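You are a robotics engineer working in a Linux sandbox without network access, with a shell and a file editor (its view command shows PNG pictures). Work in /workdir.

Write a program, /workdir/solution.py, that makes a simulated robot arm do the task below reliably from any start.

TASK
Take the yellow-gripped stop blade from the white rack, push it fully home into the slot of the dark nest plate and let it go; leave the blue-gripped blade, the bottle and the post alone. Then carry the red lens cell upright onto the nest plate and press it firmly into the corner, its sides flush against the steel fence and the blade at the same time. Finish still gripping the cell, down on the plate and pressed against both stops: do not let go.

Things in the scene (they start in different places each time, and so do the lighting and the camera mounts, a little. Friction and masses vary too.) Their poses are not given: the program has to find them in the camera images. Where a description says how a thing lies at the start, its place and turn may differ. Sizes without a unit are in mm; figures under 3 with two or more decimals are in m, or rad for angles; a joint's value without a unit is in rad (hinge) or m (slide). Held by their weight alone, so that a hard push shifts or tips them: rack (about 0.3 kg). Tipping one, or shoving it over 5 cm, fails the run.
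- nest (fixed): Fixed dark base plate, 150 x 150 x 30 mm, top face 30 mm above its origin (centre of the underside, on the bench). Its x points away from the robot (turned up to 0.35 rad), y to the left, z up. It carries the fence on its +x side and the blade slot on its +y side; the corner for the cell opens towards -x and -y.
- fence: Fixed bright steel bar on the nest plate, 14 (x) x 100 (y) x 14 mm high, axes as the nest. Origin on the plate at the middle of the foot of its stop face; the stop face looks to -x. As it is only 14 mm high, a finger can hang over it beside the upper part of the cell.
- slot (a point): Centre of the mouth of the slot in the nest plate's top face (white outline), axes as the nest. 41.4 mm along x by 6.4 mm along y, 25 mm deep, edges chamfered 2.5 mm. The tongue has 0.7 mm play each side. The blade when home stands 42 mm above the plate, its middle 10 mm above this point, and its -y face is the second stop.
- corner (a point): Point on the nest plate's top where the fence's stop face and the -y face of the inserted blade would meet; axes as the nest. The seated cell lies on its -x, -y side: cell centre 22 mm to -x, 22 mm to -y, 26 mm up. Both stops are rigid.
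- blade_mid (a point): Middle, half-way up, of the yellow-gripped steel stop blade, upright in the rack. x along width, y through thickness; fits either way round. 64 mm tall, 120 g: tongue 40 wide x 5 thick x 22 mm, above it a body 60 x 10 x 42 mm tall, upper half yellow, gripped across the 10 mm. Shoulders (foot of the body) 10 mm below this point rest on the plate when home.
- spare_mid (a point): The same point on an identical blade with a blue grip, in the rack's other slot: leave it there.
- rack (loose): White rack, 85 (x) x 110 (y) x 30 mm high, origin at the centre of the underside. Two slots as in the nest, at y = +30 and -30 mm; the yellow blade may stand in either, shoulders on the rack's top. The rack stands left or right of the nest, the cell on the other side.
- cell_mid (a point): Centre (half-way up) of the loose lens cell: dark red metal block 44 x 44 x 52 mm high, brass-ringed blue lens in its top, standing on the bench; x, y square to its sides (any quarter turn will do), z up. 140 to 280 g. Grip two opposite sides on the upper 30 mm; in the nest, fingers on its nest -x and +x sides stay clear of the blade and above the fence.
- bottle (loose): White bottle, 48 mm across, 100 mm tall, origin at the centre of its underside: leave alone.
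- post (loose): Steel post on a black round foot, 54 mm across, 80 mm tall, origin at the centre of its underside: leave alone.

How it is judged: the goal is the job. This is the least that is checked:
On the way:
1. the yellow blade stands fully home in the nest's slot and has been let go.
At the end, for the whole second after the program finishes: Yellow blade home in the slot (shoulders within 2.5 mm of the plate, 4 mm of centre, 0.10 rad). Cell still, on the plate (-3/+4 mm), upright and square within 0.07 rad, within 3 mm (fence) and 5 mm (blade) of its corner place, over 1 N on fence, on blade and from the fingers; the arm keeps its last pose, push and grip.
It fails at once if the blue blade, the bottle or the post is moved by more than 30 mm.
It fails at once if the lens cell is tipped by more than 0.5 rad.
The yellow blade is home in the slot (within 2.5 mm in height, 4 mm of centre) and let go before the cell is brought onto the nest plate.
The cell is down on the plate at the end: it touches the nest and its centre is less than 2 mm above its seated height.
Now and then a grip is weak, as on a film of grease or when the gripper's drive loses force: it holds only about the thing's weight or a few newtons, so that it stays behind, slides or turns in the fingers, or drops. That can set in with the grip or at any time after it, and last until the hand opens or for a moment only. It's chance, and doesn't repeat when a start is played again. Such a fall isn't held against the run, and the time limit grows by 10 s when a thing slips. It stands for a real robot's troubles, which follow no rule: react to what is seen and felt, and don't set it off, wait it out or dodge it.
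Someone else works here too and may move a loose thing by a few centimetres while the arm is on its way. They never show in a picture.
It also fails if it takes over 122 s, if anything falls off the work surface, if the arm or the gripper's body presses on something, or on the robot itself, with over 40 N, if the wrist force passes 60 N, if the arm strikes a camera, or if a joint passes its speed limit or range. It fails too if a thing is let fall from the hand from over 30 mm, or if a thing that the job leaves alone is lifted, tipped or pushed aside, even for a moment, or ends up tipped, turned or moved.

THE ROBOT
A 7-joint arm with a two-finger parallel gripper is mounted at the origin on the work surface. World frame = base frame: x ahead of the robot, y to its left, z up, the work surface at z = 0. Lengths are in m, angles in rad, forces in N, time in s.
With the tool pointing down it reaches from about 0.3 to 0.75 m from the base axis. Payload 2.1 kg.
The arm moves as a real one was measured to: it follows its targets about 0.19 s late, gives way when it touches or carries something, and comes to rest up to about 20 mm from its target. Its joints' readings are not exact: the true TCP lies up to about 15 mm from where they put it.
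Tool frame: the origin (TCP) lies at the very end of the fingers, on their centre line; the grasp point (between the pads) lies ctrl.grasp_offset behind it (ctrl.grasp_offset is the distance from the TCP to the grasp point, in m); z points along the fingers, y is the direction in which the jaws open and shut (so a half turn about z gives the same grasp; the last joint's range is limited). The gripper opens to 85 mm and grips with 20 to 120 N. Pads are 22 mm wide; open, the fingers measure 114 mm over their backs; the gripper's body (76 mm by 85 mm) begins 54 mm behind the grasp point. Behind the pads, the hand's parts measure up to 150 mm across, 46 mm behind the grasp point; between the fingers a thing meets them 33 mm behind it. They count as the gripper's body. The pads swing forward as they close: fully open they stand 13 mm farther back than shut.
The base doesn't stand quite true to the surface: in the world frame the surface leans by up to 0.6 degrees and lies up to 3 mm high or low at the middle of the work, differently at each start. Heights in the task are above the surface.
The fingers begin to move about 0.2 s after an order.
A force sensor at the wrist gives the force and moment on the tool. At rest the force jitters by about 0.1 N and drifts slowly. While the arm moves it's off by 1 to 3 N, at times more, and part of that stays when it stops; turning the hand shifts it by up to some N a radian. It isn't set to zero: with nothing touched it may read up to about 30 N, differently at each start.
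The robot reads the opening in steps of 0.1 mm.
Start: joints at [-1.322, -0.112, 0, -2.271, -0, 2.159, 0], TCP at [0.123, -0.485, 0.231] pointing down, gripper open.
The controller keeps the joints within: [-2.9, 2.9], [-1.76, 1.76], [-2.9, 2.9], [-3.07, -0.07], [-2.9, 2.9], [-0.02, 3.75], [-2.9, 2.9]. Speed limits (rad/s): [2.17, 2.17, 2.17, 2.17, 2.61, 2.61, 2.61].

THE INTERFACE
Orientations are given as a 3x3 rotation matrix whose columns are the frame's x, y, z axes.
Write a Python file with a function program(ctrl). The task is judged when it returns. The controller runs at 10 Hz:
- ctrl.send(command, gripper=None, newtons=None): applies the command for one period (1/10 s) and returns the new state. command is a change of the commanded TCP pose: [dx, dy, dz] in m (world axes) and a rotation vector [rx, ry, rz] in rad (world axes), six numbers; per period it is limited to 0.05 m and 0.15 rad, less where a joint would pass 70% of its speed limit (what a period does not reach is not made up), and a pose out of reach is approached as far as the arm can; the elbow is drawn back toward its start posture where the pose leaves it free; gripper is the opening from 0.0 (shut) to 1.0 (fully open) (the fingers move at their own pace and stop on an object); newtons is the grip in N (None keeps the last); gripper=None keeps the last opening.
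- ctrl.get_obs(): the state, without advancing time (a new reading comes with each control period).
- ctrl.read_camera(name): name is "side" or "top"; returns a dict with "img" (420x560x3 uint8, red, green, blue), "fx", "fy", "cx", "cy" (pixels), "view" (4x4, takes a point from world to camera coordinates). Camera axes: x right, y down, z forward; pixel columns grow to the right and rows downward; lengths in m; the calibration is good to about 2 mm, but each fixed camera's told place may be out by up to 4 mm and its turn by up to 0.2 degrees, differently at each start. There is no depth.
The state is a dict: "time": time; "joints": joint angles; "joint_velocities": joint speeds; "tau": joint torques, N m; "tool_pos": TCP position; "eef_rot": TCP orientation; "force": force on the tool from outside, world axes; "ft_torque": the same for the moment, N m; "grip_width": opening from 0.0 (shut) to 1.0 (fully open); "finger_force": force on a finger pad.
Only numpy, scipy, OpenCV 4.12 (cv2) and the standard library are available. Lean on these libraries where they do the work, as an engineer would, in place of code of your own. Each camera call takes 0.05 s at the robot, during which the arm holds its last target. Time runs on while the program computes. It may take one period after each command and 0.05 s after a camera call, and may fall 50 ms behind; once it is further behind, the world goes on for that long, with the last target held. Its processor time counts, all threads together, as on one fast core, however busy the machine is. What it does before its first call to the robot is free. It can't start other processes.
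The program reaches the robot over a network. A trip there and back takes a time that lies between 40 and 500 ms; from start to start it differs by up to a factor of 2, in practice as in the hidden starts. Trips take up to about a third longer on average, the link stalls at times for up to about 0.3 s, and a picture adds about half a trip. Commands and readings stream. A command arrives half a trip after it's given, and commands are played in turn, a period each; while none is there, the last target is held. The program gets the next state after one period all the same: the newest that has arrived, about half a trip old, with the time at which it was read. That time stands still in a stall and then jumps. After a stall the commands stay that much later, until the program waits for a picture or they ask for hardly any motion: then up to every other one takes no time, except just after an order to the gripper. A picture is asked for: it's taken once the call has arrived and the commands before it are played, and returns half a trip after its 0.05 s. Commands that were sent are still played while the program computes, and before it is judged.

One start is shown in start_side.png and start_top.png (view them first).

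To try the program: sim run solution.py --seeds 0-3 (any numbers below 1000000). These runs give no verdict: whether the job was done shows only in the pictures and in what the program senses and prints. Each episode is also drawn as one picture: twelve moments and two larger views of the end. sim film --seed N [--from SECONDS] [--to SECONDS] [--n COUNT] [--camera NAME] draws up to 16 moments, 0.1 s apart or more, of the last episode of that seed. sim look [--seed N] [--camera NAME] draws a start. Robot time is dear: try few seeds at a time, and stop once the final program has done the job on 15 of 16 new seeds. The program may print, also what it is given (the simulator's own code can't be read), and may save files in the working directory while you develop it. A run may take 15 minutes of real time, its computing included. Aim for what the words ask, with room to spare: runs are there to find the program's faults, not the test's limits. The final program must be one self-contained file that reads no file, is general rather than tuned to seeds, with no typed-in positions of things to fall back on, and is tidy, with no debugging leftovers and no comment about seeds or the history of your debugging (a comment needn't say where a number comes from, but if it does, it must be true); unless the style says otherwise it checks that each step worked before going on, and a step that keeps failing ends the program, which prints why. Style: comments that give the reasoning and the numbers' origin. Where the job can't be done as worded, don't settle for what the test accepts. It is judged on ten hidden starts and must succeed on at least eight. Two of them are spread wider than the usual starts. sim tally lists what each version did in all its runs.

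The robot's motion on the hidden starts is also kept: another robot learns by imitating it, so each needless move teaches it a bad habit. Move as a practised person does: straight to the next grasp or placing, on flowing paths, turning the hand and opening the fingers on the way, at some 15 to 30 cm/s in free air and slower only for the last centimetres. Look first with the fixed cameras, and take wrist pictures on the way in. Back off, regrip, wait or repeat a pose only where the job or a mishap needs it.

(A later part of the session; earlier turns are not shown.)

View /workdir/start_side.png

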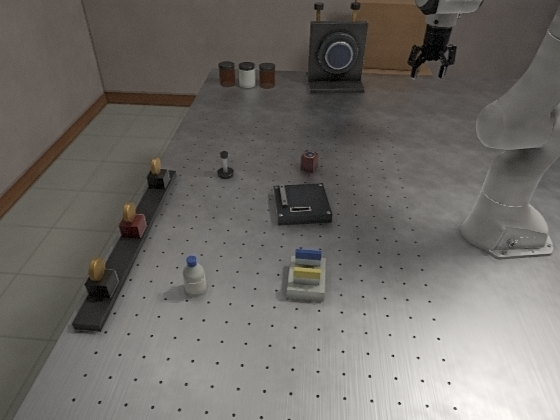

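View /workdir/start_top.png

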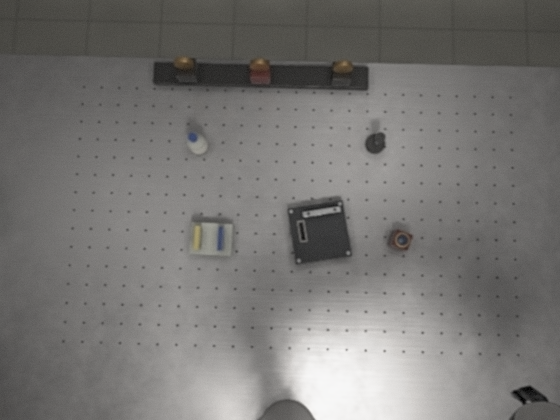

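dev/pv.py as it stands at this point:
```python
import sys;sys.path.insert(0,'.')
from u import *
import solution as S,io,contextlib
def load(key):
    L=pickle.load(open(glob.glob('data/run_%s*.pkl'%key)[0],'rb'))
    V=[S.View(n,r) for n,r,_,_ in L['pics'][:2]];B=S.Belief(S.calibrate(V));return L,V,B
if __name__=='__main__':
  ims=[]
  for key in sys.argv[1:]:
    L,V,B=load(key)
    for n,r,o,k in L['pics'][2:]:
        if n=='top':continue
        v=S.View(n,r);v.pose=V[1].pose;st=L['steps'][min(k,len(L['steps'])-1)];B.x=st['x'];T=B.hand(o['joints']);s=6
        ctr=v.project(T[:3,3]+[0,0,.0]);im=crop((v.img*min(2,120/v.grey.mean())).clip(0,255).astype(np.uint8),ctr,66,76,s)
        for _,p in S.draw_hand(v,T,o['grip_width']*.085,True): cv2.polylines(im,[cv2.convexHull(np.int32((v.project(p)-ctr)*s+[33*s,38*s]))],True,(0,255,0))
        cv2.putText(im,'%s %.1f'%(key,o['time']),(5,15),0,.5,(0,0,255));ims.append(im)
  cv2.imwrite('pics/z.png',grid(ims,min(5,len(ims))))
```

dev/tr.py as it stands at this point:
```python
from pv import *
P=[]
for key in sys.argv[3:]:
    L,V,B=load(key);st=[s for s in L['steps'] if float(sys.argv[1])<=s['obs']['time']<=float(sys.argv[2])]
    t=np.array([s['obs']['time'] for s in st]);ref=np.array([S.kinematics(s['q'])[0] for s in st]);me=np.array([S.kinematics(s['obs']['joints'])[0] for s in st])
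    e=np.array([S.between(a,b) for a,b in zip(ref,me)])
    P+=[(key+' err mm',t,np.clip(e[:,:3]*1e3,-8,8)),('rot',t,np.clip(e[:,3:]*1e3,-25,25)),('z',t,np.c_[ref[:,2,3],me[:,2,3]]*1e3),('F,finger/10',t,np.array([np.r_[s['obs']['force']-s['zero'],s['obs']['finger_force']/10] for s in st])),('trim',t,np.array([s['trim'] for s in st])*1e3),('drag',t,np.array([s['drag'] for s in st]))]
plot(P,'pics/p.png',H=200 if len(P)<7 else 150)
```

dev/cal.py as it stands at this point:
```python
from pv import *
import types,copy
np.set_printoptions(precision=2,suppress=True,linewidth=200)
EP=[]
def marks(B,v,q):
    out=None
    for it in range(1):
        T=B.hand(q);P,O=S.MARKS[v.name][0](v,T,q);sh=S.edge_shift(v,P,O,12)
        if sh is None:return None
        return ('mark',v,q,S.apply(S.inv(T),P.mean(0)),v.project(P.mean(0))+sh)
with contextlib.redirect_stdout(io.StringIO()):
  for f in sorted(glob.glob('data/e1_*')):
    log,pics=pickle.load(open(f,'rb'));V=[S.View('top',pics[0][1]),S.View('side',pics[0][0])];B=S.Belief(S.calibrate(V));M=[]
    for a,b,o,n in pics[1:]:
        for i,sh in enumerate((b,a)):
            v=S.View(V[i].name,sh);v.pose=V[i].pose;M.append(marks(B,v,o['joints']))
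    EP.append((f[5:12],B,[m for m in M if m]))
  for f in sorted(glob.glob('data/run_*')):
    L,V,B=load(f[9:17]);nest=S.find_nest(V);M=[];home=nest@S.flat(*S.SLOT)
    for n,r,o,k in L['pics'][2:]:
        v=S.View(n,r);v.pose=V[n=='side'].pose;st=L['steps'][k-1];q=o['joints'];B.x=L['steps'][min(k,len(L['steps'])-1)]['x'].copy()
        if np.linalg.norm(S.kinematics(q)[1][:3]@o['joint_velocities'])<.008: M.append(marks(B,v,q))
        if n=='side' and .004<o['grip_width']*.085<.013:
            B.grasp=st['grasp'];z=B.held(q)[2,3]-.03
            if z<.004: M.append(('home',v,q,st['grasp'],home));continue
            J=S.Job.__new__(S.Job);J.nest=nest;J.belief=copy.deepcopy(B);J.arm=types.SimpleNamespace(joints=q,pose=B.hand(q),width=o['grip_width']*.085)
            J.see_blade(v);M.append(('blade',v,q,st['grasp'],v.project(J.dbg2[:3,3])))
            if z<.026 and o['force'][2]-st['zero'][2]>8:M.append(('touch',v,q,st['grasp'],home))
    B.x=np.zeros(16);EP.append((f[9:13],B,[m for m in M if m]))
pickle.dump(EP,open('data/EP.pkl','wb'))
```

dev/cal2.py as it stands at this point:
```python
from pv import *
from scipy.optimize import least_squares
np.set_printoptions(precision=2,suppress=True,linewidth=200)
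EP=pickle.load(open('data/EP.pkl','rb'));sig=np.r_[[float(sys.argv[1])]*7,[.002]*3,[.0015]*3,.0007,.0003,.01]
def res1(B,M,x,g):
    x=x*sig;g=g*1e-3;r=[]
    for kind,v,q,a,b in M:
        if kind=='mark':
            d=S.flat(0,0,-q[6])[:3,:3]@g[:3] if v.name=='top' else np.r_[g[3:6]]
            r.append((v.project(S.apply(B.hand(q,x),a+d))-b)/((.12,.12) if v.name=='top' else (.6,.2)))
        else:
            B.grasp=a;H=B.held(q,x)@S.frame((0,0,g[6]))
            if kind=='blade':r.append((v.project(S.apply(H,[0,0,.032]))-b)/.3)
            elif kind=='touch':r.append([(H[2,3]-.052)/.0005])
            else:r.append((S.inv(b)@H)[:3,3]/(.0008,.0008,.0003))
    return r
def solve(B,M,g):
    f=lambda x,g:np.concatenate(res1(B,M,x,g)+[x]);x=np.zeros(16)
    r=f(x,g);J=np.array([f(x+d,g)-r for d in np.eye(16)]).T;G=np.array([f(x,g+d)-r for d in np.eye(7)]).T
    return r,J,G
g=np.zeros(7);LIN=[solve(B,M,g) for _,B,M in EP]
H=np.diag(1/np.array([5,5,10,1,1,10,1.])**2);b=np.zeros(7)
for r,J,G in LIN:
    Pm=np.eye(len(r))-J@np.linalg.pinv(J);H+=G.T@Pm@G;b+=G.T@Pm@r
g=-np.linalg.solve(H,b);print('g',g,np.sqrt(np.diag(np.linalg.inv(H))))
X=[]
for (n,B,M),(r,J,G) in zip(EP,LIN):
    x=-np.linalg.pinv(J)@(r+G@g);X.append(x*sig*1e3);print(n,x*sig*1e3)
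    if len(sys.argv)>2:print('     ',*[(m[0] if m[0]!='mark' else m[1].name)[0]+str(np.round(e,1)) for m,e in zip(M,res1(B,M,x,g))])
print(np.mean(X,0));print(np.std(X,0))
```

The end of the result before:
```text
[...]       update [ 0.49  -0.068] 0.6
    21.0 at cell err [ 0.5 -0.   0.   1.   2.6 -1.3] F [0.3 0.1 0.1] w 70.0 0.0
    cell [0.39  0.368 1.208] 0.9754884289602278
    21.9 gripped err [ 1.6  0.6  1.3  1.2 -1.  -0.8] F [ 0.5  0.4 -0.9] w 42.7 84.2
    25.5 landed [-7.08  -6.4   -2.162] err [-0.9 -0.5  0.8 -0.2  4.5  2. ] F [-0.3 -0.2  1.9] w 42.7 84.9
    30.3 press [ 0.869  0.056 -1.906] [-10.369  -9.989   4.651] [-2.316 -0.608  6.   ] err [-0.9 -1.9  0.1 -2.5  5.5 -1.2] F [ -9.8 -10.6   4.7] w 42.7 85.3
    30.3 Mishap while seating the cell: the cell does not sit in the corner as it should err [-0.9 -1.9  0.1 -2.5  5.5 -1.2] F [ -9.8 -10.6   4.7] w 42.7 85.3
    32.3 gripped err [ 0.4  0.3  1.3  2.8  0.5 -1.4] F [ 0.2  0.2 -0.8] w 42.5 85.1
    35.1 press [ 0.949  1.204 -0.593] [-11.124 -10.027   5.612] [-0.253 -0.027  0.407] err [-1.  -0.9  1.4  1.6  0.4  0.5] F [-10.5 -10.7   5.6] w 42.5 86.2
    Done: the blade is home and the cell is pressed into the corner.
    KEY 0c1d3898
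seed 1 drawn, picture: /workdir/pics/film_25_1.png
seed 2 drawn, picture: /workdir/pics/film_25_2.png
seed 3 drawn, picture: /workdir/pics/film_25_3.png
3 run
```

```bash
cd /workdir; sed -i "s/('trim',t,np.array(\[s\['trim'\] for s in st\])\*1e3),/('w',t,np.array([min(s['obs']['grip_width']*85,46) if s['obs']['grip_width']>.2 else 36+s['obs']['grip_width']*85 for s in st]).clip(41,47)),/" dev/tr.py; python3 dev/tr.py 6 40 cba1; python3 dev/pv.py cba1 0c1d >/dev/null
```

View /workdir/pics/p.png

View /workdir/pics/z.png

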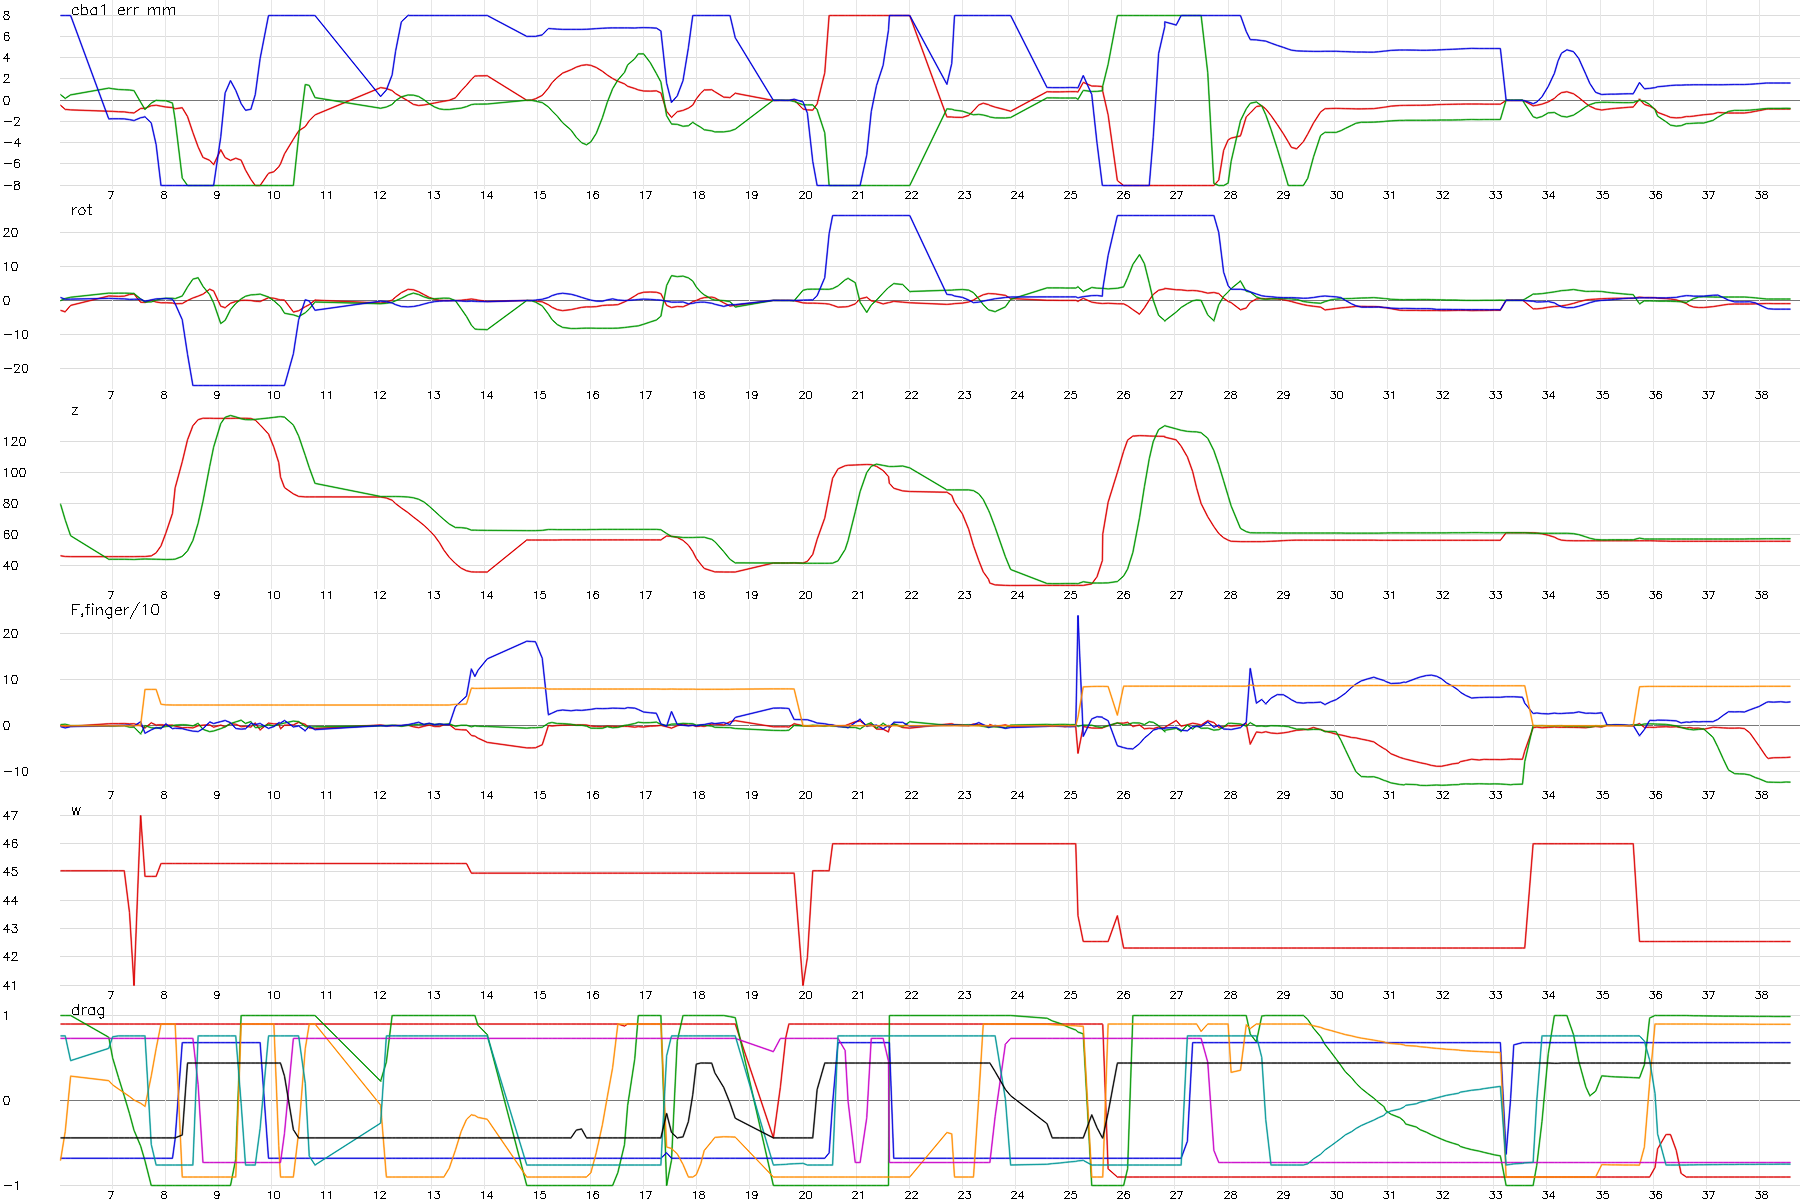

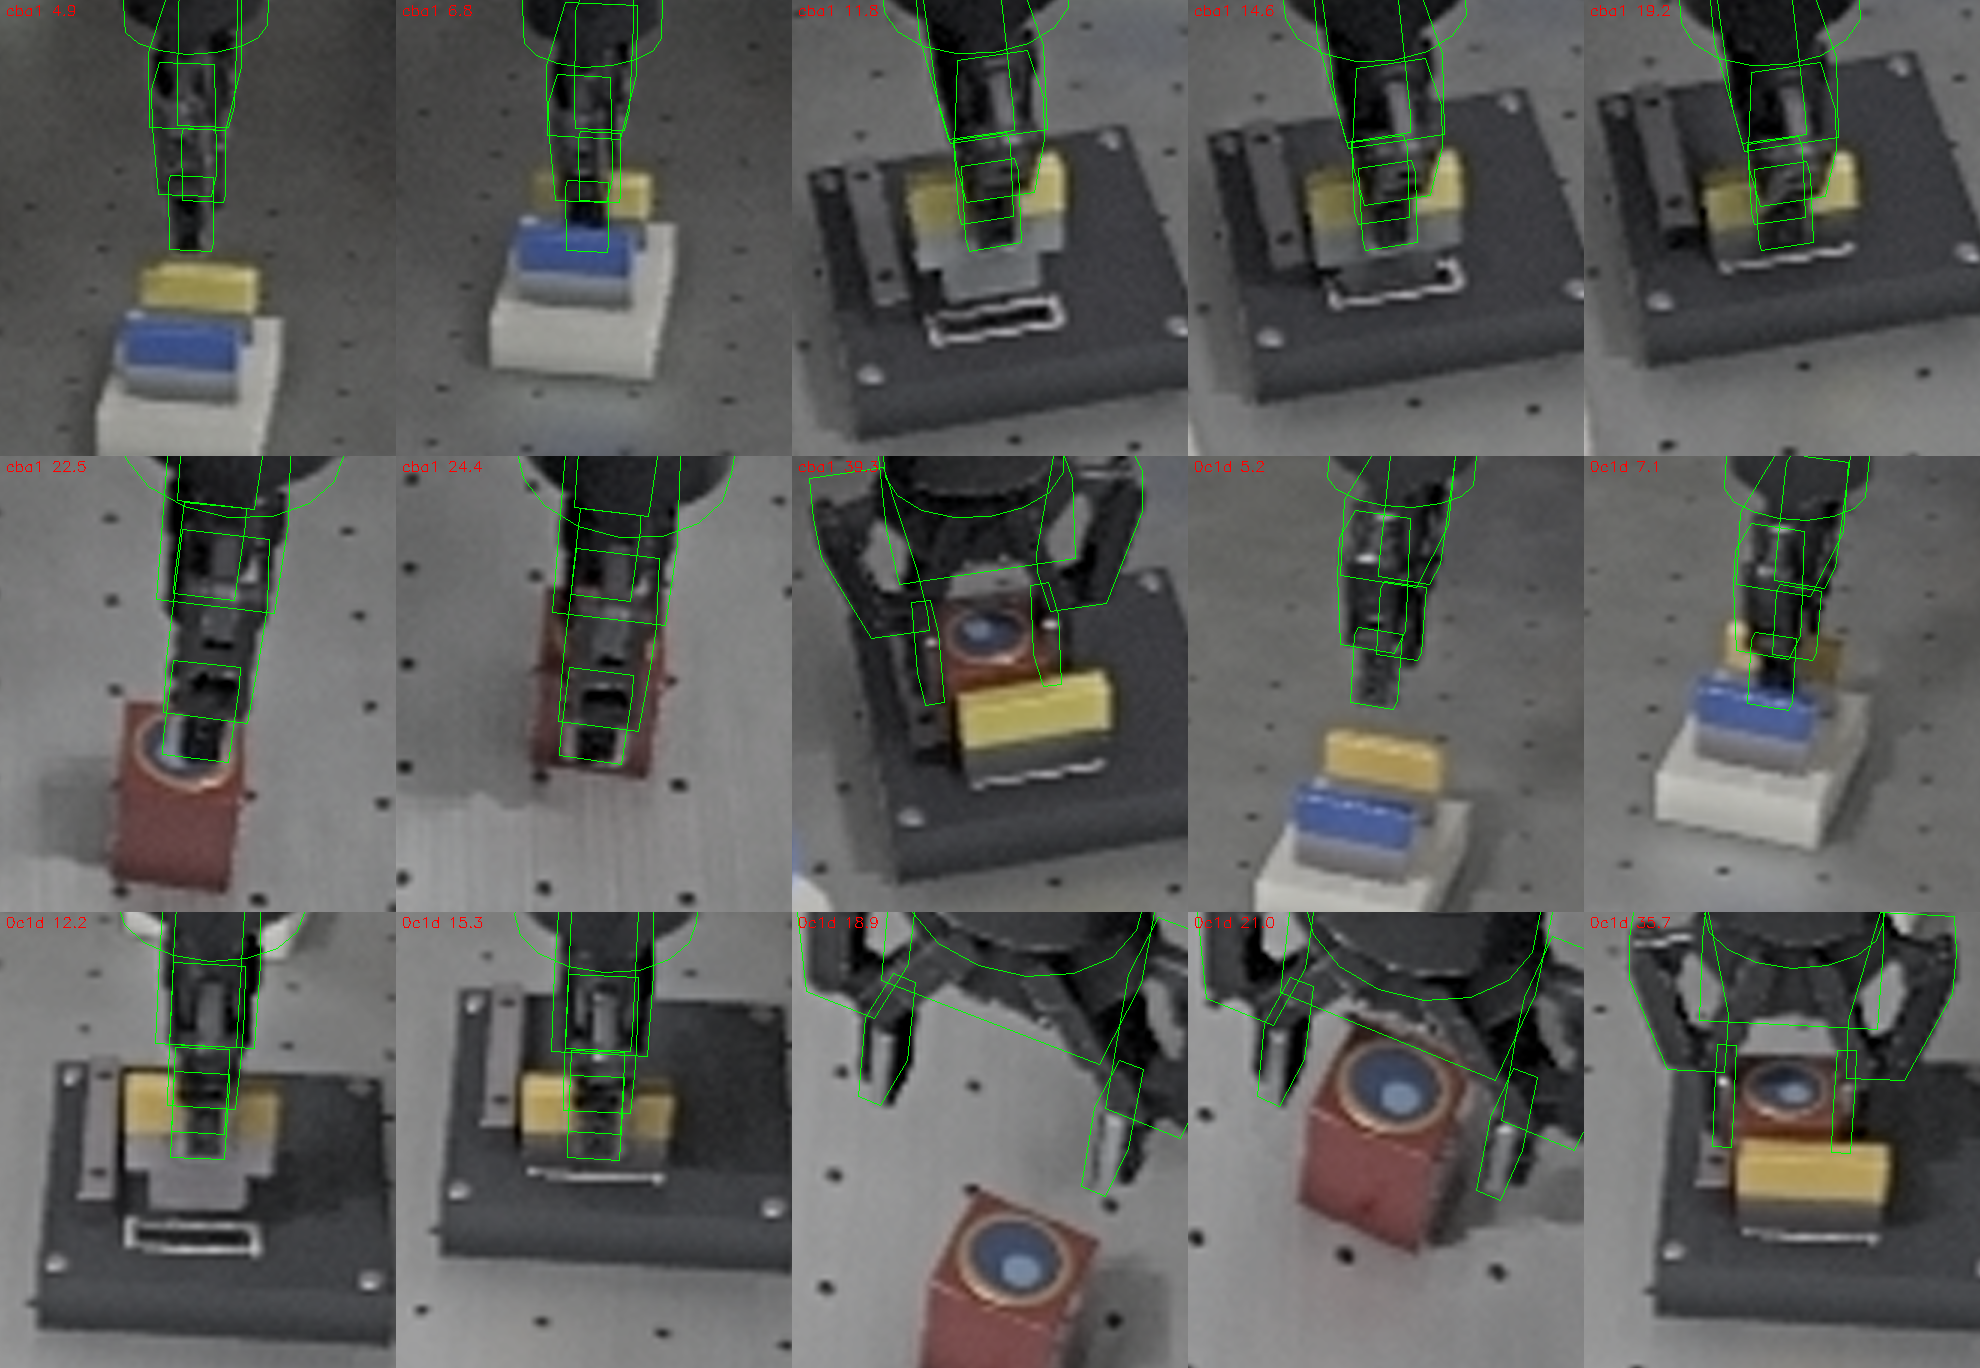

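```bash
cd /workdir; python3 - <<'E'
s=open('dev/cal.py').read()
s=s.replace("M=[];home=","M=[];weak=False;home=")
s=s.replace("""            B.grasp=st['grasp'];z=B.held(q)[2,3]-.03
            if z<.004: M.append(('home',v,q,st['grasp'],home));continue
""","""            B.grasp=st['grasp'];z=B.held(q)[2,3]-.03
            if any(s['obs']['finger_force']<70 and s['grasp'] is not None and s['load'] for s in L['steps'][:k]) or abs(B.x[14])>.002:
                if z<.004: M.append(('homexy',v,q,st['grasp'],home))
                continue
            if z<.004: M.append(('home',v,q,st['grasp'],home))
""").replace("if z<.026 and","if .019<z<.026 and")
s=s.replace("J.see_blade(v);M.append(","J.arm.obs=o;J.see_blade(v);z>.03 and M.append(")
open('dev/cal.py','w').write(s)
s=open('dev/cal2.py').read()
s=s.replace("H=B.held(q,x)@S.frame((0,0,g[6]))","H=B.held(q,x)").replace("[0,0,.032]","[0,0,.032+g[6]]").replace("(.0008,.0008,.0003))","(.0008,.0008,.0003 if kind=='home' else 1))")
s=s.replace("H=np.diag(1/np.array([5,5,10,1,1,10,1.])**2);b=np.zeros(7)","""LIN=[(r,J,np.c_[G,J[:,:7]/sig[:7]*1e-3-np.r_[np.zeros((len(r)-16,7)),np.eye(16)[:,:7]/sig[:7]*1e-3]]) for r,J,G in LIN]
H=np.diag(1/np.r_[5,5,10,1,1,10,2.,[float(sys.argv[2])]*7]**2);b=np.zeros(14)""").replace("len(sys.argv)>2","len(sys.argv)>3").replace("res1(B,M,x,g))])","res1(B,M,x+np.r_[g[7:]*1e-3,np.zeros(9)]/sig,g))])")
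open('dev/cal2.py','w').write(s)
E
export OMP_NUM_THREADS=1; python3 dev/cal.py; python3 dev/cal2.py .005 .01 v;  python3 dev/cal2.py .004 6 
```

```text
g [ 0.39  0.03  0.49  0.06  0.16 -0.1  -1.12  0.    0.    0.   -0.    0.   -0.    0.  ] [0.5  0.42 1.33 0.25 0.28 1.01 0.52 0.01 0.01 0.01 0.01 0.01 0.01 0.01]
e1_1467 [ 1.39  3.38  4.37 -2.38 -1.6  -4.1  -0.09  1.22  1.01  0.04  1.41  0.26  0.13  0.    0.    0.  ]
      t[-0.3  0.6] s[ 0.  -0.3] t[0.6 0. ] s[0.1 0.1] t[-0.7  1. ] s[ 0.3 -0.2] t[ 0.8 -0.6] s[-0.   0.5] t[ 0.1 -0.3] s[-0.5  0.2] t[-0.1  0.1] s[ 0.5 -1.3]
e1_cba1 [ 1.9   2.8   4.23 -4.06 -0.94 -2.98  0.17 -0.88  2.35 -0.74  0.12 -0.01  0.17  0.    0.    0.  ]
      t[-0.3  0.4] s[0.4 0.2] t[ 0.5 -0.7] s[0.1 0.1] t[ 0.  -0.2] s[-0.   0.1] t[0.3 0.6] s[0.1 0.6] t[0.5 0.1] s[ 0.2 -1.2] t[0.2 0.1] s[-0.8 -0.6]
0a97 [  4.17   1.52   2.27 -10.23  -0.12   5.64   0.27  -0.14   0.96   0.78  -0.34  -0.15   0.37  -0.12  -0.02   0.89]
      t[-1.4  0.6] s[-0.8  0.7] s[-0.4 -0.2] t[ 2.  -0.5] s[ 0.  -0.2] b[ 0.1 -1. ] s[0.  0.7] t[-0.6]
0c1d [ 2.65 -0.78  3.31 -4.81  2.88 -4.54 -0.96 -0.5   0.4   2.37 -0.51 -0.03  0.23 -0.74  0.04  1.57]
      t[ 0.5 -0.5] s[0.6 0.6] s[-0.5 -0.7] t[-0.2  1.1] s[ 0.4 -0.5] b[-0.4  1.1] s[0.4 0.3] h[ 0.8 -0.5  0.6] s[-1.5 -0.1] s[-0.6 -0.2] s[-0.9  1. ]
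1467 [ 3.27  3.57  0.66 -3.25 -1.89 -0.59  0.22  1.51  0.59 -1.5   0.29 -0.54  0.29 -0.46 -0.32  3.31]
      t[-0.5 -1. ] s[-0.3 -0.1] s[-1.  0.] t[1.8 1.7] s[0.5 0. ] b[-0.8 -0.3] s[0.5 0.4] t[-1.9] t[-0.9 -0.6] s[0.4 0. ] s[0.5 0.3] s[-0.4 -1. ]
1ee4 [ 4.81 -0.7   3.69 -5.82  5.1  -2.32  0.1   0.94 -2.87 -0.39  0.47 -0.07  0.44  0.18 -0.15 -1.03]
      t[ 0.7 -0.5] s[-0.2 -1.4] s[0.4 1.6] t[-1.1  0.7] s[ 0.2 -1.2] b[ 0.4 -0.5] s[ 0.1 -0. ] t[-1.1]
751e [ 3.79  4.72  2.59 -0.65  0.38  0.87  0.02 -0.    1.28  0.2   1.59 -0.08  0.33  0.08 -0.27 -0.26]
      s[0.4 0.2] s[-0.1  0.1] s[-0.1 -0.8] b[ 0.2 -0.4] s[-0.   0.6] t[-1.6]
82c8 [ 3.88  2.5   3.56  0.86  3.6  -1.23  0.41  2.66  2.16 -0.51  2.12  0.57  0.33 -0.17 -0.08  0.91]
      t[-0.2 -0.2] s[ 0.1 -0.7] t[0.4 0.4] s[ 0.1 -0.9] b[-0.4  0.6] s[0.1 0.6] t[-0.5] s[ 0.2 -0.3] h[ 0.1 -1.1  0.5] s[-0.3  0.6] s[0.4 0.6] s[-0.3 -0.2]
cba1 [ 1.73  3.78  4.97 -6.58  7.78  1.66  1.16 -1.45  2.83  0.1   1.32 -0.12  0.17 -0.36 -0.    0.  ]
      t[ 0.2 -0.4] s[0.2 0.3] s[-0.3 -0.7] t[0.1 0.2] s[ 0.1 -0.5] s[0.2 0.8] s[ 0.1 -0.2] h[ 0.6 -1.  -0. ] s[0.5 0.7] s[ 0.5 -0.5]
[ 3.07  2.31  3.29 -4.1   1.69 -0.84  0.14  0.37  0.97  0.04  0.72 -0.02  0.27 -0.18 -0.09  0.6 ]
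[1.14 1.83 1.23 3.12 3.15 3.03 0.52 1.23 1.57 1.03 0.87 0.29 0.1  0.28 0.12 1.2 ]
g [-0.   -1.01 -1.37  0.14 -0.04 -1.45 -0.59  3.14  3.69  3.14 -5.06 10.28 -1.35  1.95] [0.72 0.75 1.45 0.26 0.29 1.15 0.54 2.57 2.04 2.49 1.98 4.39 4.38 5.86]
e1_1467 [-0.92  1.19  0.93  0.92 -1.01 -2.26 -0.    1.63  1.04  0.3   1.36  0.19 -0.13  0.    0.    0.  ]
e1_cba1 [-0.54  0.57  0.86 -0.63 -0.6  -1.35  0.18 -0.51  2.37 -0.55  0.06 -0.07 -0.07  0.    0.    0.  ]
0a97 [ 1.17 -0.22 -0.29 -5.1  -0.12  4.54  0.26 -0.06  0.78  0.52 -0.45 -0.33  0.16 -0.28 -0.02  1.92]
0c1d [-0.32 -1.8  -0.07 -0.53  1.16 -2.73 -0.65 -0.2   0.38  2.52 -0.98 -0.01 -0.04 -0.6   0.04  1.51]
1467 [ 0.19  1.09 -2.14  0.38 -2.43  0.2   0.18  1.85  0.57 -1.46  0.17 -0.64  0.03 -0.26 -0.39  1.99]
1ee4 [ 1.56 -2.33  0.75 -2.05  2.61 -1.1   0.12  1.29 -2.92 -0.05  0.47 -0.3   0.22 -0.02 -0.13  0.3 ]
751e [ 0.7   1.76  0.06  2.13 -0.1   1.05  0.02  0.52  1.37  0.42  1.28 -0.04  0.09  0.23 -0.28 -1.28]
82c8 [ 0.89  0.25  0.    4.34  1.38 -0.36  0.22  3.12  2.18 -0.48  1.81  0.31  0.12 -0.12 -0.17  1.33]
cba1 [-1.34  1.13  1.3  -1.71  3.67  1.4   0.53 -1.26  2.76 -0.63  0.77 -0.21 -0.18 -0.27 -0.    0.  ]
[ 0.15  0.18  0.16 -0.25  0.51 -0.07  0.1   0.71  0.95  0.06  0.5  -0.12  0.02 -0.15 -0.11  0.64]
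[0.94 1.33 0.96 2.53 1.78 2.09 0.3  1.3  1.58 1.05 0.85 0.27 0.13 0.22 0.14 1.04]
```

```bash
cd /workdir; cat >> dev/cal2.py <<'E'
if len(sys.argv)>4:
  for sj in(.0002,.001,.002,.003,.004,.006):
   out=[]
   for sb in(.0015,.002,.003):
    ev=0;H=np.diag(1/np.r_[5,5,10,1,1,10,2.,[8.]*7]**2);b=np.zeros(14)
    for r,J,G in LIN:
        m=len(r)-16;sc=np.r_[[sj]*7,[sb]*3,[sb*.75]*3,sig[13:]]/sig;Jm=J[:m]*sc;Si=np.linalg.inv(np.eye(m)+Jm@Jm.T)
        ev+=r[:m]@Si@r[:m]-np.linalg.slogdet(Si)[1];H+=G[:m].T@Si@G[:m];b+=G[:m].T@Si@r[:m]
    g=-np.linalg.solve(H,b);out.append(ev+b@g+np.linalg.slogdet(H)[1])
   print(sj,np.array(out),g)
E
python3 dev/cal2.py .004 6 v e | tail -6
```

```text
0.0002 [307.8  310.22 324.74] [-0.62 -1.47 -2.74  0.19 -0.22 -2.29 -0.25  2.67  5.14  3.97 -5.25 14.94 -3.45  1.54]
0.001 [309.8  312.21 326.2 ] [-0.61 -1.37 -2.6   0.17 -0.19 -2.19 -0.28  2.91  5.    3.76 -5.13 14.26 -3.58  2.09]
0.002 [316.97 319.15 331.94] [-0.53 -1.24 -2.35  0.14 -0.13 -2.01 -0.35  3.14  4.7   3.51 -5.11 13.27 -3.39  2.58]
0.003 [325.24 327.35 339.29] [-0.42 -1.15 -2.07  0.13 -0.1  -1.81 -0.4   3.19  4.33  3.4  -5.18 12.44 -2.96  2.68]
0.004 [333.16 335.24 346.63] [-0.31 -1.09 -1.79  0.12 -0.07 -1.61 -0.44  3.17  3.95  3.33 -5.24 11.74 -2.55  2.63]
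0.006 [347.92 349.82 360.44] [-0.16 -0.99 -1.33  0.11 -0.04 -1.29 -0.47  3.15  3.29  3.13 -5.24 10.65 -2.08  2.46]
```

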